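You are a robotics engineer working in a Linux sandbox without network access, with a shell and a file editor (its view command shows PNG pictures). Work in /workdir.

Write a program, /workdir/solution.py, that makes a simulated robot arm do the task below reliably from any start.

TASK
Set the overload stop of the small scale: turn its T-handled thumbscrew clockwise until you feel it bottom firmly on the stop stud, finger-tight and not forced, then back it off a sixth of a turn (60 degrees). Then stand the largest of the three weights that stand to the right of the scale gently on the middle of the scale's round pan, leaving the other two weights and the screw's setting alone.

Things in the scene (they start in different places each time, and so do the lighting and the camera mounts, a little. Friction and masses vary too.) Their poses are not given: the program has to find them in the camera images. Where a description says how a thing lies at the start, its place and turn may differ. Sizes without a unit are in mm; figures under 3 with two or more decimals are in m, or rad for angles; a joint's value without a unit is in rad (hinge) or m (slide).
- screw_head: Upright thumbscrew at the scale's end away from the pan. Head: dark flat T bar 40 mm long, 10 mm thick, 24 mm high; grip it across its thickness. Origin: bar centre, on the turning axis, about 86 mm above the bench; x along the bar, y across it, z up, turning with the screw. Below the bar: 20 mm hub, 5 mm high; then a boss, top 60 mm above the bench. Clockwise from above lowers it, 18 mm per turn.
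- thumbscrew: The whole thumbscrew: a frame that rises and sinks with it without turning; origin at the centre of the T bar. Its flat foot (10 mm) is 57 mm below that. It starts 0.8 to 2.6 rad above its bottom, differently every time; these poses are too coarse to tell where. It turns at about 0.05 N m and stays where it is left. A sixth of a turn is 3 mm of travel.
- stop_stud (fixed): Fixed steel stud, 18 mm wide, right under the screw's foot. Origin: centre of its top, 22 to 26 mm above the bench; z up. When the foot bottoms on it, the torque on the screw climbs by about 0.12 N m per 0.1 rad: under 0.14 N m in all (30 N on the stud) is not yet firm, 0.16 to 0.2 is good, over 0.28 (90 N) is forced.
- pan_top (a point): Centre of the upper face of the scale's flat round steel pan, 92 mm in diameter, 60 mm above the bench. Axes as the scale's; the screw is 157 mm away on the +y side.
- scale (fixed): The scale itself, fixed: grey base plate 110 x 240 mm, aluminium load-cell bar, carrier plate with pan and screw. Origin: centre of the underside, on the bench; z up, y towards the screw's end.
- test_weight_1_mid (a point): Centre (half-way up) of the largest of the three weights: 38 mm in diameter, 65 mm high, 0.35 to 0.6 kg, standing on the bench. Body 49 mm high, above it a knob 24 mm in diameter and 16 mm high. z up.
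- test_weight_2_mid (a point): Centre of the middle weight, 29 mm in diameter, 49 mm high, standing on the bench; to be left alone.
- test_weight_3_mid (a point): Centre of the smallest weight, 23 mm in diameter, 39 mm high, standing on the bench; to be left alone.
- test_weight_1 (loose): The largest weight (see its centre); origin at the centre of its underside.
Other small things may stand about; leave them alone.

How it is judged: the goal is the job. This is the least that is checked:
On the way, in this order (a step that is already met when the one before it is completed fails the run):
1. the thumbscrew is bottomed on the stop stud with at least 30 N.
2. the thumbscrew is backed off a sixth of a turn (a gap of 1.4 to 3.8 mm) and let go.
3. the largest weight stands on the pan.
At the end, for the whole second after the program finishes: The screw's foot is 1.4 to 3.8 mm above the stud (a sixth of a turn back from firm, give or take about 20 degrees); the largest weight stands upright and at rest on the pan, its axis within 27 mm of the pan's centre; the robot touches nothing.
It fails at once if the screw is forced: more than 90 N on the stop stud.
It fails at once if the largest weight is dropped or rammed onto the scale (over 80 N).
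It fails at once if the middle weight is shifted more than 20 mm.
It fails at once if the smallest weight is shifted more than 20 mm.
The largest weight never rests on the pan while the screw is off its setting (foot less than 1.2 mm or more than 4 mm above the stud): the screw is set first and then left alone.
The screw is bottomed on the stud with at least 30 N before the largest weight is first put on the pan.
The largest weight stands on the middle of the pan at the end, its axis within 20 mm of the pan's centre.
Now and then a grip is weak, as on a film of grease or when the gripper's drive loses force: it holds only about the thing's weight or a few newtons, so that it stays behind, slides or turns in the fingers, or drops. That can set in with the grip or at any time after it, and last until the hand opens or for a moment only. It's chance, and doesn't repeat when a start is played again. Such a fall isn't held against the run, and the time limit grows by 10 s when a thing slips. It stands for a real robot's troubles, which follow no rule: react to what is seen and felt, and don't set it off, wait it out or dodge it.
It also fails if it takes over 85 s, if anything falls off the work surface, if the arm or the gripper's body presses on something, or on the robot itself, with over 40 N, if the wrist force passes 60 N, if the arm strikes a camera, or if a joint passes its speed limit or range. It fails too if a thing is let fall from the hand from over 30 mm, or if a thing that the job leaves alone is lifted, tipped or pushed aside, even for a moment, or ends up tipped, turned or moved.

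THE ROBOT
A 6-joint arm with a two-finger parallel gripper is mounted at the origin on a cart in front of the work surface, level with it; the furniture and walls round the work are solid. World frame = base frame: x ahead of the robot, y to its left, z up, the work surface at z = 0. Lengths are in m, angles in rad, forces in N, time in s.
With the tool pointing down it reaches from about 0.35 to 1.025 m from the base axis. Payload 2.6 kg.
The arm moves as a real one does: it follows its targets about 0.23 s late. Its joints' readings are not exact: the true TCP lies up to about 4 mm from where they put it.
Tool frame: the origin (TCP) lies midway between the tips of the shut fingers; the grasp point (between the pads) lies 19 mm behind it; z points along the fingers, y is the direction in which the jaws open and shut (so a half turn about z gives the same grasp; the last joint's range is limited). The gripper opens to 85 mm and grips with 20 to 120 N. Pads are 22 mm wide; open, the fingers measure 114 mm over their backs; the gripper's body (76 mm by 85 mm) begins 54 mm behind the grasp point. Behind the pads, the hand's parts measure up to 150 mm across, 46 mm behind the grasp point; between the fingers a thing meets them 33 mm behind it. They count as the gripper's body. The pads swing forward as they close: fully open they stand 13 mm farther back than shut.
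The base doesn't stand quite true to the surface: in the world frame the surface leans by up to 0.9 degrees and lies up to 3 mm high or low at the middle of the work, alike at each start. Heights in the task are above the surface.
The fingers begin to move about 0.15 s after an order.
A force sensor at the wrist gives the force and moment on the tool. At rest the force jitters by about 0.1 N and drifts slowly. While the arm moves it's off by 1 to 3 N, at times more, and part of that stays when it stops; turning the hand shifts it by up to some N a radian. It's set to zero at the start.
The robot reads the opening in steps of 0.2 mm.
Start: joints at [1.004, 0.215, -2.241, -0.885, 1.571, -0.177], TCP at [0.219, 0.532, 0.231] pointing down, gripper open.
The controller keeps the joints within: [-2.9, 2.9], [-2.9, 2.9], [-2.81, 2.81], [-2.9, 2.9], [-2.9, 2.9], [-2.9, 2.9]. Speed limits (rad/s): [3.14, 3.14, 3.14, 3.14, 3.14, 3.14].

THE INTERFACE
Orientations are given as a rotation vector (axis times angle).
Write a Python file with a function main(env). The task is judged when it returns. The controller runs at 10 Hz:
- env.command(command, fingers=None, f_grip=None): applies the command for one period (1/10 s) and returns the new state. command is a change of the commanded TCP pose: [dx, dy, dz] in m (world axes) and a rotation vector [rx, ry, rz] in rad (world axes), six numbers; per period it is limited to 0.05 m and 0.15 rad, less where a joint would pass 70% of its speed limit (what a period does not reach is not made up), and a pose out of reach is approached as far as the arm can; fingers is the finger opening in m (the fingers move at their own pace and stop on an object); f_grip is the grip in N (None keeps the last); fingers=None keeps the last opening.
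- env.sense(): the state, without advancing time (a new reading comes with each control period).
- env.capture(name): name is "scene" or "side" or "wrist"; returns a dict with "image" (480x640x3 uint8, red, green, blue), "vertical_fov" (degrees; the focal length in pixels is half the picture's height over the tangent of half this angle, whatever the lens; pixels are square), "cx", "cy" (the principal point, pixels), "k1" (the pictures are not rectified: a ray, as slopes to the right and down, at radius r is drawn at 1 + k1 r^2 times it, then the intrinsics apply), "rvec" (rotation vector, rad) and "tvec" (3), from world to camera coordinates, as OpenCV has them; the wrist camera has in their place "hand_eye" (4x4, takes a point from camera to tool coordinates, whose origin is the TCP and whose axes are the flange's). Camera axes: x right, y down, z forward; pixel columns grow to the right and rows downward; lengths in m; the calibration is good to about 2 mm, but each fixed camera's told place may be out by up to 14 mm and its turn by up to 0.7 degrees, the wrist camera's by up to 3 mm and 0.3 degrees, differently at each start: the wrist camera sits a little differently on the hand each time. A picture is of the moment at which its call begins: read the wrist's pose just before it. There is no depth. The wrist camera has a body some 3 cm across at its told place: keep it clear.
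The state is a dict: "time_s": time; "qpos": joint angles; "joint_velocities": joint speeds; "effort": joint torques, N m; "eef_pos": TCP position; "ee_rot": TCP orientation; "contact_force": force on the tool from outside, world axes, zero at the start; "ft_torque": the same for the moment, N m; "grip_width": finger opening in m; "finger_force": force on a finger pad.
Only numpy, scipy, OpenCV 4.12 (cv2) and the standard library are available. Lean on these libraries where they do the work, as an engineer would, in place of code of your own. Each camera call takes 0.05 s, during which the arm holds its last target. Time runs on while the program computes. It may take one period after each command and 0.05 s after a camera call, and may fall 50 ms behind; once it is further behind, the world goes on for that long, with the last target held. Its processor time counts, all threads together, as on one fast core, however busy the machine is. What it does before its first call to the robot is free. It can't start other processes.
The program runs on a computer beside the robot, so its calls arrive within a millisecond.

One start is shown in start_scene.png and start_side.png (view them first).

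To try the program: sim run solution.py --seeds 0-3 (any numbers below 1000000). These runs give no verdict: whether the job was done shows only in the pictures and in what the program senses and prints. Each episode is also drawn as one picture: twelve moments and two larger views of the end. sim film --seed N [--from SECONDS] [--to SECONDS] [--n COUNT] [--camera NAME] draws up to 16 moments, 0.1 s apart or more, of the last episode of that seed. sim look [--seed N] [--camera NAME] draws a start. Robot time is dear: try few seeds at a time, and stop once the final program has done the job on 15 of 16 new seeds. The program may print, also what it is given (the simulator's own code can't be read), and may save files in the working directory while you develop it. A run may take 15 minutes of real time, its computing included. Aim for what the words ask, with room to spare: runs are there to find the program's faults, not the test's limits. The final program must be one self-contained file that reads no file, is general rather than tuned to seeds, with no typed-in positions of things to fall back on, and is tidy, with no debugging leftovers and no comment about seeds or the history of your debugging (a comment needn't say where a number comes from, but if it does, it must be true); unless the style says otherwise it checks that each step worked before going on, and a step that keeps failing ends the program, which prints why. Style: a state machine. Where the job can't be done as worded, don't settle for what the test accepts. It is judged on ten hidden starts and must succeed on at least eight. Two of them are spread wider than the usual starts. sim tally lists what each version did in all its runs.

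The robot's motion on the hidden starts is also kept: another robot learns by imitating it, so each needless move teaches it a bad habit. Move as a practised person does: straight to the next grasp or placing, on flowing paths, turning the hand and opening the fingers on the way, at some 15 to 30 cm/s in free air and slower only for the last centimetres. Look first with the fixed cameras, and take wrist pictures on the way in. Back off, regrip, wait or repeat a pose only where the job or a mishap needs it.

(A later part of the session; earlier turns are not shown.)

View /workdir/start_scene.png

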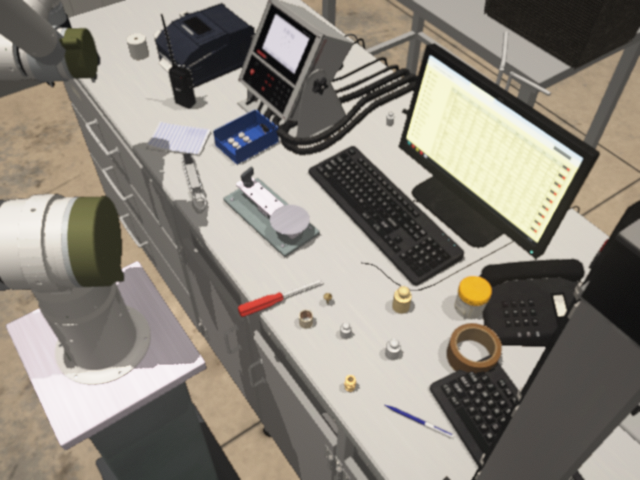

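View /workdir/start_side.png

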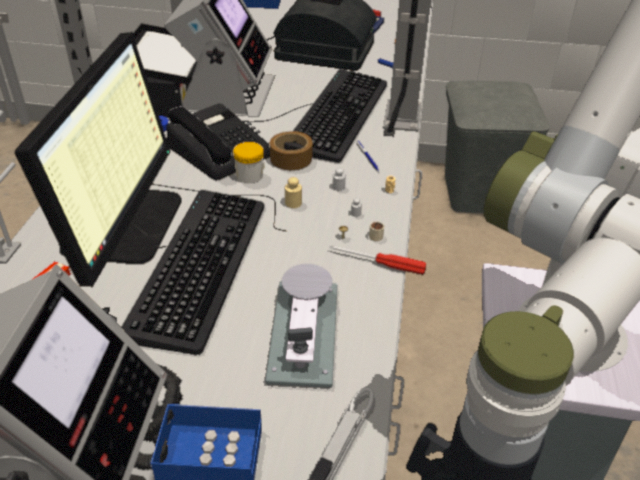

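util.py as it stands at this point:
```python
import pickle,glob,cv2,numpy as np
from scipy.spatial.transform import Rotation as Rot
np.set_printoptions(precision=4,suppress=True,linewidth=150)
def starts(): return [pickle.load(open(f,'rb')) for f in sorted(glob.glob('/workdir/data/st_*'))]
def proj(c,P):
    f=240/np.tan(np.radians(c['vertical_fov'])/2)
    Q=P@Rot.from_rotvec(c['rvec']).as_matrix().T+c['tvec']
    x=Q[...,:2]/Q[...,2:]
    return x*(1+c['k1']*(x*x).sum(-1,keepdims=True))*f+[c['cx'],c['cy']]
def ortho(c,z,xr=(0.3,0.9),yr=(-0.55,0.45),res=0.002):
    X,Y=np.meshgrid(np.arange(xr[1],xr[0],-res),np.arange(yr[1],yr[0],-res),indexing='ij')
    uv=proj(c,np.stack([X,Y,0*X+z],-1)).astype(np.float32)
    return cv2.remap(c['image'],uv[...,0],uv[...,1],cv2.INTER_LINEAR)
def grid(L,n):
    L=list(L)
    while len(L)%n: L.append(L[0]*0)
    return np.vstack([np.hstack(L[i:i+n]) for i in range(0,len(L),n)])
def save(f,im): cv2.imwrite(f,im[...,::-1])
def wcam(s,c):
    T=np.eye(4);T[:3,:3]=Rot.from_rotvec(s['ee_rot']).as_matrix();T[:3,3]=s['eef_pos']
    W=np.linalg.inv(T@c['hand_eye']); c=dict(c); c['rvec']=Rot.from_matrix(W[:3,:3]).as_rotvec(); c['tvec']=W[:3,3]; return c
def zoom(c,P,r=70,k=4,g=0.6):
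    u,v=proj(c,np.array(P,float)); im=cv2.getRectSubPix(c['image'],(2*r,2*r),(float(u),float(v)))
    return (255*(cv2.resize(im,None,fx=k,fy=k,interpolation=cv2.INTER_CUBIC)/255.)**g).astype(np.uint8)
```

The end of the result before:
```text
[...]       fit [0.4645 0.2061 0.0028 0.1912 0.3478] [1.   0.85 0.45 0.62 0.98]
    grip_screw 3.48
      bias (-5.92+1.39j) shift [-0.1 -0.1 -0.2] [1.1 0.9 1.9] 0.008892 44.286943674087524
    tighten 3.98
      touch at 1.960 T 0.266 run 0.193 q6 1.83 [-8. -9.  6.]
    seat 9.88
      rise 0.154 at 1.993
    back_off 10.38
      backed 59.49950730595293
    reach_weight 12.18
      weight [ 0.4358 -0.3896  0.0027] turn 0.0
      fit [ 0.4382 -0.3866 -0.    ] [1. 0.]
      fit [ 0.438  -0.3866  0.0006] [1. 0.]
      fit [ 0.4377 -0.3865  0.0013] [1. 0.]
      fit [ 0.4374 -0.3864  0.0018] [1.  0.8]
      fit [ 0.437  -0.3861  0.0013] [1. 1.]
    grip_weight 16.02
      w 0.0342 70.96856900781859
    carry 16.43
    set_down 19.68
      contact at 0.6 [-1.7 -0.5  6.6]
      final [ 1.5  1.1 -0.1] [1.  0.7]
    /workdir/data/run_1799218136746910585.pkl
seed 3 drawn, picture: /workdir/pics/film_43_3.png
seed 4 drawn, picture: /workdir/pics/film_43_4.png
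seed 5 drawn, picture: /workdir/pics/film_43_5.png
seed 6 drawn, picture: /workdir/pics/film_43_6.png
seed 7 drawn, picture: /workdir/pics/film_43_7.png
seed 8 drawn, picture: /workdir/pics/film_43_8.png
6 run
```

```bash
cd /workdir; cat > t5.py <<'E'
from util import *; import sys
log,pics=pickle.load(open(sys.argv[1],'rb'))
t0,t1=map(float,sys.argv[2:4])
for c,fi,fg,s in log:
    if t0<s['time_s']<t1: print('%.1f q6 %.3f dq %.3f T %.3f eff %.3f'%(s['time_s'],s['qpos'][5],s['joint_velocities'][5],s['ft_torque'][2]+.002865*s['contact_force'][2],s['effort'][5]),s['contact_force'].round(1),s['ft_torque'][:2].round(2),'w %.1f ff %.1f'%(s['grip_width']*1e3,s['finger_force']))
E
python3 t5.py data/run_1799218105176837712.pkl 3.5 15.3; cat data/run_1799218105176837712.txt
```

View /workdir/pics/film_43_5.png

```text
3.6 q6 -0.010 dq 0.000 T -0.073 eff 0.906 [ 3.3 -1.3 -0.4] [-0.06 -0.2 ] w 36.1 ff 0.0
3.7 q6 -0.007 dq 0.039 T -0.099 eff 0.991 [ 3.7 -0.5 -0.2] [-0.06 -0.21] w 36.1 ff 0.0
3.8 q6 -0.004 dq 0.023 T -0.072 eff 1.048 [ 3.4 -1.4 -0.3] [-0.08 -0.19] w 36.1 ff 0.0
3.9 q6 -0.002 dq 0.012 T -0.060 eff 1.084 [ 3.4 -1.3  0. ] [-0.07 -0.19] w 36.1 ff 0.0
4.0 q6 -0.001 dq 0.007 T -0.069 eff 1.077 [ 3.5 -1.2  0.3] [-0.07 -0.19] w 30.1 ff 0.0
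4.1 q6 -0.001 dq 0.004 T -0.081 eff 1.055 [ 3.5 -1.2  0.1] [-0.06 -0.19] w 15.2 ff 0.0
4.2 q6 -0.001 dq -0.000 T -0.035 eff 0.989 [-0.6 -5.2  7.6] [-0.89  0.72] w 8.9 ff 44.2
4.3 q6 -0.001 dq 0.001 T -0.033 eff 0.943 [ 0.6 -4.7  4.7] [-0.75  0.41] w 8.9 ff 43.8
4.4 q6 0.001 dq 0.102 T -0.014 eff 1.564 [ 0.1 -3.2  5.6] [-0.4   0.55] w 8.9 ff 43.8
4.5 q6 0.023 dq 0.320 T -0.025 eff 1.465 [-0.6 -1.3  5.3] [-0.19  0.6 ] w 8.9 ff 43.8
4.6 q6 0.063 dq 0.460 T -0.009 eff 1.393 [ 0.6 -2.   6.5] [-0.19  0.49] w 8.9 ff 43.9
4.7 q6 0.113 dq 0.533 T -0.028 eff 1.379 [ 0.3 -2.4  5.9] [-0.28  0.54] w 8.9 ff 43.9
4.8 q6 0.169 dq 0.569 T -0.035 eff 1.369 [-1.1 -3.9  6.5] [-0.43  0.56] w 8.9 ff 43.9
4.9 q6 0.227 dq 0.586 T -0.030 eff 1.360 [-1.3 -3.   6.2] [-0.59  0.62] w 8.9 ff 44.0
5.0 q6 0.286 dq 0.593 T -0.026 eff 1.362 [-1.  -4.8  7. ] [-0.76  0.66] w 8.9 ff 44.0
5.1 q6 0.345 dq 0.597 T -0.055 eff 1.370 [-0.3 -4.5  7.4] [-0.9  0.7] w 8.9 ff 44.0
5.2 q6 0.405 dq 0.599 T -0.048 eff 1.358 [-0.1 -7.6  8.7] [-1.07  0.76] w 8.9 ff 44.1
5.3 q6 0.465 dq 0.585 T -0.056 eff 1.318 [-0.5 -8.1  8.2] [-1.25  0.82] w 8.9 ff 44.1
5.4 q6 0.522 dq 0.533 T -0.078 eff 1.256 [-1.  -8.   7.7] [-1.33  0.87] w 8.9 ff 44.2
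5.5 q6 0.571 dq 0.451 T -0.083 eff 1.199 [-1.1 -9.1  7.9] [-1.39  0.92] w 8.9 ff 44.2
5.6 q6 0.612 dq 0.376 T -0.092 eff 1.206 [-0.5 -9.   7.9] [-1.43  0.94] w 8.9 ff 44.2
5.7 q6 0.648 dq 0.332 T -0.111 eff 1.227 [-1.4 -9.9  8.3] [-1.45  0.94] w 8.9 ff 44.2
5.8 q6 0.680 dq 0.310 T -0.103 eff 1.258 [-1.3 -9.7  9. ] [-1.49  1.  ] w 8.9 ff 44.2
5.9 q6 0.710 dq 0.299 T -0.095 eff 1.225 [ -1.9 -10.1   8.6] [-1.5   1.01] w 8.9 ff 44.1
6.0 q6 0.740 dq 0.293 T -0.107 eff 1.248 [ -1.8 -10.3   8.4] [-1.53  1.01] w 8.9 ff 44.1
6.1 q6 0.769 dq 0.291 T -0.114 eff 1.235 [ -1.2 -10.5   7.4] [-1.58  1.02] w 8.9 ff 44.1
6.2 q6 0.798 dq 0.290 T -0.106 eff 1.267 [ -1.8 -11.4   7.2] [-1.61  1.05] w 8.9 ff 44.0
6.3 q6 0.827 dq 0.289 T -0.112 eff 1.230 [ -2.5 -10.6   6.7] [-1.65  1.08] w 8.9 ff 44.0
6.4 q6 0.856 dq 0.288 T -0.134 eff 1.254 [ -2.2 -10.7   6.5] [-1.67  1.1 ] w 8.9 ff 44.0
6.5 q6 0.885 dq 0.290 T -0.149 eff 1.245 [ -1.8 -11.7   6.4] [-1.71  1.11] w 8.9 ff 43.9
6.6 q6 0.914 dq 0.289 T -0.121 eff 1.260 [ -2.4 -11.7   6.5] [-1.75  1.19] w 8.9 ff 43.9
6.7 q6 0.943 dq 0.289 T -0.154 eff 1.244 [ -2.6 -11.6   6.6] [-1.77  1.23] w 8.9 ff 43.9
6.8 q6 0.972 dq 0.289 T -0.154 eff 1.256 [ -3.5 -12.4   6.3] [-1.82  1.3 ] w 8.9 ff 43.9
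6.9 q6 1.001 dq 0.289 T -0.150 eff 1.249 [ -3.4 -11.2   5.8] [-1.75  1.43] w 8.9 ff 43.9
7.0 q6 1.030 dq 0.289 T -0.127 eff 1.248 [ -4.2 -11.6   6.1] [-1.72  1.52] w 8.9 ff 43.9
7.1 q6 1.059 dq 0.289 T -0.141 eff 1.245 [ -3.4 -11.9   5.4] [-1.7   1.21] w 8.9 ff 43.8
7.2 q6 1.088 dq 0.288 T -0.144 eff 1.254 [ -3.9 -11.6   5.8] [-1.71  1.26] w 8.9 ff 43.8
7.3 q6 1.117 dq 0.289 T -0.143 eff 1.246 [ -3.3 -12.4   5.9] [-1.75  1.28] w 8.9 ff 43.8
7.4 q6 1.146 dq 0.289 T -0.163 eff 1.219 [ -2.8 -12.7   5.5] [-1.74  1.29] w 8.9 ff 43.8
7.5 q6 1.175 dq 0.288 T -0.158 eff 1.261 [ -2.8 -12.    5.7] [-1.74  1.33] w 8.9 ff 43.8
7.6 q6 1.204 dq 0.289 T -0.167 eff 1.230 [ -3.6 -13.    5.3] [-1.77  1.36] w 8.9 ff 43.8
7.7 q6 1.232 dq 0.289 T -0.171 eff 1.260 [ -4.5 -12.5   5.2] [-1.78  1.4 ] w 8.9 ff 43.8
7.8 q6 1.261 dq 0.289 T -0.169 eff 1.261 [ -3.9 -12.7   5.7] [-1.79  1.44] w 8.9 ff 43.8
7.9 q6 1.290 dq 0.289 T -0.158 eff 1.230 [ -3.5 -13.    5.5] [-1.8   1.48] w 8.9 ff 43.8
8.0 q6 1.319 dq 0.288 T -0.159 eff 1.260 [ -4.3 -12.5   5.2] [-1.78  1.5 ] w 8.9 ff 43.8
8.1 q6 1.348 dq 0.288 T -0.172 eff 1.252 [ -4.2 -13.1   5.5] [-1.77  1.52] w 8.9 ff 43.8
8.2 q6 1.377 dq 0.289 T -0.187 eff 1.264 [ -4.6 -13.    5.4] [-1.79  1.57] w 8.9 ff 43.8
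8.3 q6 1.406 dq 0.289 T -0.178 eff 1.266 [ -5.1 -12.8   5. ] [-1.79  1.62] w 8.9 ff 43.8
8.4 q6 1.435 dq 0.289 T -0.186 eff 1.250 [ -5.  -13.1   4.3] [-1.81  1.62] w 8.9 ff 43.8
8.5 q6 1.464 dq 0.288 T -0.178 eff 1.226 [ -5.3 -12.8   5.4] [-1.76  1.64] w 8.9 ff 43.7
8.6 q6 1.493 dq 0.289 T -0.168 eff 1.251 [ -4.9 -12.2   5.4] [-1.75  1.69] w 8.9 ff 43.7
8.7 q6 1.522 dq 0.288 T -0.180 eff 1.264 [ -5.2 -13.3   4.7] [-1.77  1.71] w 8.9 ff 43.7
8.8 q6 1.551 dq 0.289 T -0.168 eff 1.265 [ -5.4 -13.    5.5] [-1.75  1.78] w 8.9 ff 43.7
8.9 q6 1.580 dq 0.289 T -0.189 eff 1.235 [ -6.3 -12.8   5.8] [-1.72  1.78] w 8.9 ff 43.7
9.0 q6 1.609 dq 0.289 T -0.195 eff 1.264 [ -6.8 -13.2   5.5] [-1.73  1.81] w 8.9 ff 43.7
9.1 q6 1.638 dq 0.288 T -0.185 eff 1.261 [ -7.  -12.8   5.7] [-1.67  1.82] w 8.9 ff 43.7
9.2 q6 1.667 dq 0.289 T -0.188 eff 1.257 [ -6.6 -12.5   5.6] [-1.64  1.8 ] w 8.9 ff 43.7
9.3 q6 1.695 dq 0.289 T -0.176 eff 1.252 [ -7.2 -12.7   5.1] [-1.62  1.83] w 8.9 ff 43.7
9.4 q6 1.724 dq 0.288 T -0.196 eff 1.251 [ -7.  -12.2   4.6] [-1.59  1.85] w 8.9 ff 43.7
9.5 q6 1.753 dq 0.288 T -0.203 eff 1.238 [ -7.5 -12.6   4.5] [-1.57  1.86] w 8.9 ff 43.6
9.6 q6 1.782 dq 0.288 T -0.189 eff 1.263 [ -7.7 -12.4   4.7] [-1.52  1.87] w 8.9 ff 43.6
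9.7 q6 1.811 dq 0.288 T -0.196 eff 1.257 [ -7.  -12.4   5.2] [-1.48  1.87] w 8.9 ff 43.6
9.8 q6 1.840 dq 0.289 T -0.198 eff 1.237 [ -6.6 -12.9   4.5] [-1.44  1.88] w 8.9 ff 43.6
9.9 q6 1.869 dq 0.288 T -0.191 eff 1.250 [ -7.9 -11.5   4.5] [-1.41  1.9 ] w 8.9 ff 43.6
10.0 q6 1.898 dq 0.288 T -0.204 eff 1.245 [ -7.3 -11.7   4.3] [-1.36  1.9 ] w 8.9 ff 43.6
10.1 q6 1.927 dq 0.289 T -0.189 eff 1.243 [ -7.8 -12.    4.3] [-1.32  1.92] w 8.9 ff 43.6
10.2 q6 1.956 dq 0.288 T -0.188 eff 1.237 [ -7.3 -10.9   4.4] [-1.28  1.94] w 8.9 ff 43.6
10.3 q6 1.985 dq 0.288 T -0.188 eff 1.256 [ -8.3 -11.9   3.5] [-1.24  1.96] w 8.9 ff 43.6
10.4 q6 2.013 dq 0.286 T -0.163 eff 1.285 [ -8.6 -11.1   4.4] [-1.21  2.03] w 8.9 ff 43.6
10.5 q6 2.042 dq 0.284 T -0.070 eff 1.347 [ -8.7 -10.6   5. ] [-1.15  2.07] w 8.9 ff 43.7
10.6 q6 2.066 dq 0.110 T -0.056 eff 0.857 [ -8.6 -10.9   5.2] [-1.16  2.1 ] w 8.9 ff 43.8
10.7 q6 2.068 dq 0.001 T -0.045 eff -0.955 [ -8.4 -10.7   4.8] [-1.14  2.  ] w 8.9 ff 43.7
10.8 q6 2.061 dq -0.068 T -0.210 eff -0.941 [ -7.4 -10.5   4.8] [-1.09  1.86] w 8.9 ff 43.7
10.9 q6 2.055 dq -0.044 T -0.230 eff -0.995 [ -7.6 -10.7   4.8] [-1.08  1.76] w 8.9 ff 43.7
11.0 q6 2.052 dq -0.022 T -0.241 eff -1.023 [ -6.9 -10.2   4.7] [-1.07  1.68] w 8.9 ff 43.6
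11.1 q6 2.051 dq -0.000 T -0.236 eff -0.328 [ -6.5 -10.3   4.5] [-1.08  1.6 ] w 8.9 ff 43.6
11.2 q6 2.056 dq 0.160 T -0.086 eff 1.470 [ -6.1 -10.3   3.8] [-1.07  1.59] w 8.9 ff 43.6
11.3 q6 2.075 dq 0.218 T -0.034 eff 1.462 [-6.8 -9.8  3.4] [-1.04  1.57] w 8.9 ff 43.6
11.4 q6 2.098 dq 0.254 T 0.034 eff 1.502 [-6.3 -9.7  3.5] [-1.02  1.61] w 8.9 ff 43.6
11.5 q6 2.125 dq 0.271 T 0.103 eff 1.555 [-7.1 -9.7  3.9] [-1.02  1.6 ] w 8.9 ff 43.6
11.6 q6 2.148 dq 0.128 T 0.139 eff 1.143 [-6.1 -9.4  3. ] [-0.99  1.51] w 8.9 ff 43.6
11.7 q6 2.151 dq -0.000 T 0.148 eff 0.517 [-6.2 -9.7  2.9] [-0.95  1.43] w 8.9 ff 43.5
11.8 q6 2.150 dq -0.052 T 0.114 eff -0.805 [-6.3 -9.7  2.6] [-0.94  1.41] w 8.9 ff 43.5
11.9 q6 2.146 dq -0.025 T 0.010 eff -0.813 [-5.8 -9.7  2.8] [-0.95  1.36] w 8.9 ff 43.4
12.0 q6 2.144 dq -0.013 T -0.036 eff -0.840 [-5.6 -9.4  2.4] [-0.92  1.32] w 8.9 ff 43.4
12.1 q6 2.144 dq 0.001 T -0.033 eff -0.080 [-5.3 -9.4  2.4] [-0.91  1.29] w 8.9 ff 43.4
12.2 q6 2.149 dq 0.160 T 0.115 eff 1.616 [-5.2 -9.9  2.9] [-0.94  1.29] w 8.9 ff 43.4
12.3 q6 2.165 dq 0.088 T 0.165 eff 1.268 [-5.5 -9.8  2.9] [-0.91  1.5 ] w 8.9 ff 43.6
12.4 q6 2.166 dq -0.000 T 0.159 eff 0.609 [-5.8 -9.9  3.1] [-0.91  1.49] w 8.9 ff 43.6
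12.5 q6 2.166 dq -0.024 T 0.161 eff -0.868 [-5.6 -9.7  2.8] [-0.89  1.46] w 8.9 ff 43.6
12.6 q6 2.163 dq -0.018 T 0.082 eff -0.727 [-5.6 -9.8  2.8] [-0.89  1.4 ] w 8.9 ff 43.5
12.7 q6 2.162 dq -0.011 T 0.032 eff -0.756 [ -5.5 -10.    2.7] [-0.89  1.38] w 8.9 ff 43.5
12.8 q6 2.161 dq -0.000 T 0.034 eff -0.101 [-5.3 -9.8  2.7] [-0.89  1.35] w 8.9 ff 43.5
12.9 q6 2.164 dq 0.092 T 0.133 eff 1.570 [-5.4 -9.8  2.6] [-0.89  1.34] w 8.9 ff 43.5
13.0 q6 2.171 dq 0.053 T 0.181 eff 1.522 [-5.3 -9.4  2.1] [-0.93  1.13] w 8.9 ff 43.5
13.1 q6 2.175 dq 0.029 T 0.180 eff 1.503 [-4.2 -9.3  1.2] [-0.93  0.91] w 8.9 ff 43.4
13.2 q6 2.177 dq 0.021 T 0.151 eff 1.512 [-2.8 -9.5 -0.7] [-0.86  0.68] w 8.9 ff 43.2
13.3 q6 2.178 dq 0.001 T 0.147 eff 1.166 [ -5.5 -10.1   4.2] [-0.82  1.69] w 8.9 ff 44.2
13.4 q6 2.176 dq -0.097 T 0.108 eff -1.276 [-4.8 -9.9  1. ] [-0.83  1.42] w 8.9 ff 43.4
13.5 q6 2.156 dq -0.303 T -0.164 eff -1.377 [ -5.5 -10.    4.4] [-0.82  1.72] w 8.9 ff 44.0
13.6 q6 2.115 dq -0.504 T -0.276 eff -1.507 [-2.7 -9.2  0.2] [-0.82  0.89] w 8.9 ff 43.0
13.7 q6 2.055 dq -0.692 T -0.328 eff -1.601 [ -3.2 -10.    2.2] [-0.97  0.78] w 8.9 ff 43.3
13.8 q6 1.978 dq -0.848 T -0.351 eff -1.636 [ -1.6 -10.3   3.3] [-0.99  0.66] w 8.9 ff 43.4
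13.9 q6 1.886 dq -0.966 T -0.365 eff -1.641 [ -1.5 -10.3   5.4] [-1.1   0.62] w 8.9 ff 43.7
14.0 q6 1.785 dq -1.041 T -0.367 eff -1.618 [  0.  -10.4   6.8] [-1.15  0.54] w 8.9 ff 44.0
14.1 q6 1.679 dq -1.073 T -0.369 eff -1.581 [-0.9 -9.9  7.3] [-1.13  0.44] w 8.9 ff 44.2
14.2 q6 1.572 dq -1.057 T -0.339 eff -1.521 [ 1.2 -7.5  9.7] [-0.97  0.1 ] w 8.9 ff 44.3
14.3 q6 1.468 dq -0.998 T -0.354 eff -1.434 [ 3.8 -8.6  8.8] [-0.92 -0.06] w 8.9 ff 44.4
14.4 q6 1.373 dq -0.892 T -0.341 eff -1.342 [ 4.2 -8.5 10.1] [-0.8 -0.2] w 8.9 ff 44.5
14.5 q6 1.291 dq -0.739 T -0.318 eff -1.209 [ 4.7 -7.6 11. ] [-0.74 -0.32] w 8.9 ff 44.6
14.6 q6 1.226 dq -0.542 T -0.299 eff -1.070 [ 6.9 -6.9  8.9] [-0.6  -0.73] w 8.9 ff 44.3
14.7 q6 1.182 dq -0.330 T -0.283 eff -1.034 [ 8.  -6.2  7.7] [-0.53 -1.02] w 8.9 ff 44.1
14.8 q6 1.158 dq -0.171 T -0.288 eff -1.074 [ 9.  -6.3  5.9] [-0.45 -1.19] w 8.9 ff 43.9
14.9 q6 1.145 dq -0.082 T -0.281 eff -1.119 [ 9.1 -5.6  5.6] [-0.38 -1.28] w 8.9 ff 43.8
15.0 q6 1.139 dq -0.057 T -0.222 eff -1.090 [ 5.3 -3.9  0.5] [-0.29 -0.23] w 14.9 ff 0.0
15.1 q6 1.135 dq -0.029 T -0.245 eff -1.075 [ 4.6 -3.7 -0.6] [-0.27 -0.26] w 29.6 ff 0.0
15.2 q6 1.132 dq -0.016 T -0.220 eff -1.041 [ 3.4 -3.8  0.1] [-0.25 -0.24] w 41.9 ff 0.0
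15.3 q6 1.131 dq -0.009 T -0.232 eff -1.042 [ 3.6 -4.8 -1.3] [-0.27 -0.24] w 55.4 ff 0.0
   18.4 -0.033 [-0.0073 -0.2011 -0.0357] [-0.6  0.2  5.7] w 33.5 ff 70.8 h -25.3
   18.6 -0.0144 [-0.0078 -0.2008 -0.0357] [ 2.1 -0.8 -3.4] w 33.5 ff 69.9 h -25.3
  hang [  0.6  -0.6 -24.8] [1. 1.]
   18.7 0.0066 [-0.0089 -0.2    -0.03  ] [-0.4  0.7 -8.5] w 33.5 ff 70.0 h -25.3
   18.8 0.0284 [-0.0072 -0.2012 -0.014 ] [ 1.1 -0.1 -6.2] w 33.5 ff 70.1 h -25.3
   18.9 0.0488 [-0.0061 -0.2017  0.013 ] [ 0.5  0.2 -5. ] w 33.5 ff 70.2 h -25.3
  hang [  0.6  -0.6 -24.9] [1. 1.]
   19.0 0.0503 [-0.0067 -0.1952  0.0284] [-1.   0.1 -6.1] w 33.5 ff 70.1 h -25.3
   19.1 0.0503 [-0.0049 -0.181   0.0414] [-0.3 -0.5 -4.2] w 33.5 ff 70.2 h -25.3
   19.3 0.0503 [-0.005  -0.1527  0.0479] [-0.2 -0.4 -5.9] w 33.5 ff 70.1 h -25.3
  hang [  0.7  -0.9 -24.4] [1. 1.]
   19.4 0.0503 [-0.0044 -0.1322  0.0492] [ 0.8 -0.7 -4.7] w 33.5 ff 70.2 h -25.3
   19.5 0.0503 [-0.0046 -0.1105  0.0486] [-0.   1.3 -6.3] w 33.5 ff 70.1 h -25.3
   19.6 0.0503 [-0.0039 -0.0829  0.0488] [-0.2  2.2 -6.9] w 33.5 ff 70.1 h -25.3
  hang [  0.6  -0.4 -25.2] [1. 1.]
   19.7 0.0502 [-0.0031 -0.0664  0.0489] [ 0.2  1.  -5.2] w 33.5 ff 70.1 h -25.3
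   19.8 0.0496 [-0.0025 -0.0504  0.0489] [-0.1  0.4 -5.2] w 33.5 ff 70.1 h -25.3
   20.0 0.0469 [-0.0009 -0.0306  0.0498] [-0.2 -0.5 -5.3] w 33.5 ff 70.1 h -25.3
  hang [  0.6  -0.6 -25.1] [1. 1.]
   20.1 0.0425 [ 0.0005 -0.0196  0.0509] [-1.6 -0.3 -5. ] w 33.5 ff 70.1 h -25.3
   20.2 0.0367 [ 0.0023 -0.0104  0.0507] [ 0.4  0.1 -4.6] w 33.5 ff 70.2 h -25.3
   20.3 0.0313 [ 0.001  -0.0025  0.0426] [-0.1 -0.  -6.4] w 33.5 ff 70.1 h -25.3
  hang [  0.6  -0.9 -24.5] [1. 1.]
   20.4 0.0295 [ 0.0011 -0.0006  0.0382] [-0.1  0.  -5.8] w 33.5 ff 70.1 h -25.3
   20.5 0.0293 [0.0007 0.0003 0.0341] [-0.1  0.  -5.8] w 33.5 ff 70.1 h -25.3
   20.7 0.0278 [0.0007 0.0006 0.0315] [-0.2 -0.3 -5.8] w 33.5 ff 70.1 h -25.3
   20.8 0.0263 [0.0009 0.0007 0.0306] [-0.2 -0.4 -5.8] w 33.5 ff 70.1 h -25.3
   20.9 0.0248 [0.0008 0.0008 0.0293] [-0.1 -0.9 -5.3] w 33.5 ff 70.1 h -25.3
   21.0 0.0233 [0.0008 0.0009 0.0278] [ 0.2 -0.3 -5.1] w 33.5 ff 70.1 h -25.3
   21.1 0.0218 [0.0007 0.0009 0.0262] [ 0.2 -0.2 -5.2] w 33.5 ff 70.1 h -25.3
   21.2 0.0203 [0.0011 0.0009 0.0252] [-0.9 -0.3  0.6] w 33.5 ff 70.7 h -25.3
   21.3 0.0188 [0.0023 0.0006 0.0251] [-2.2  0.3 10.7] w 33.5 ff 71.8 h -25.3
   21.4 0.0251 [0.0034 0.0004 0.0251] [-3.   0.8 18.8] w 33.5 ff 72.7 h -25.3
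   21.5 0.0251 [0.0023 0.0007 0.0238] [ 0.2  0.  -0. ] w 39.5 ff 0.0 h -25.3
   21.6 0.0251 [0.0012 0.0009 0.0233] [0.  0.3 0.6] w 54.2 ff 0.0 h -25.3
```

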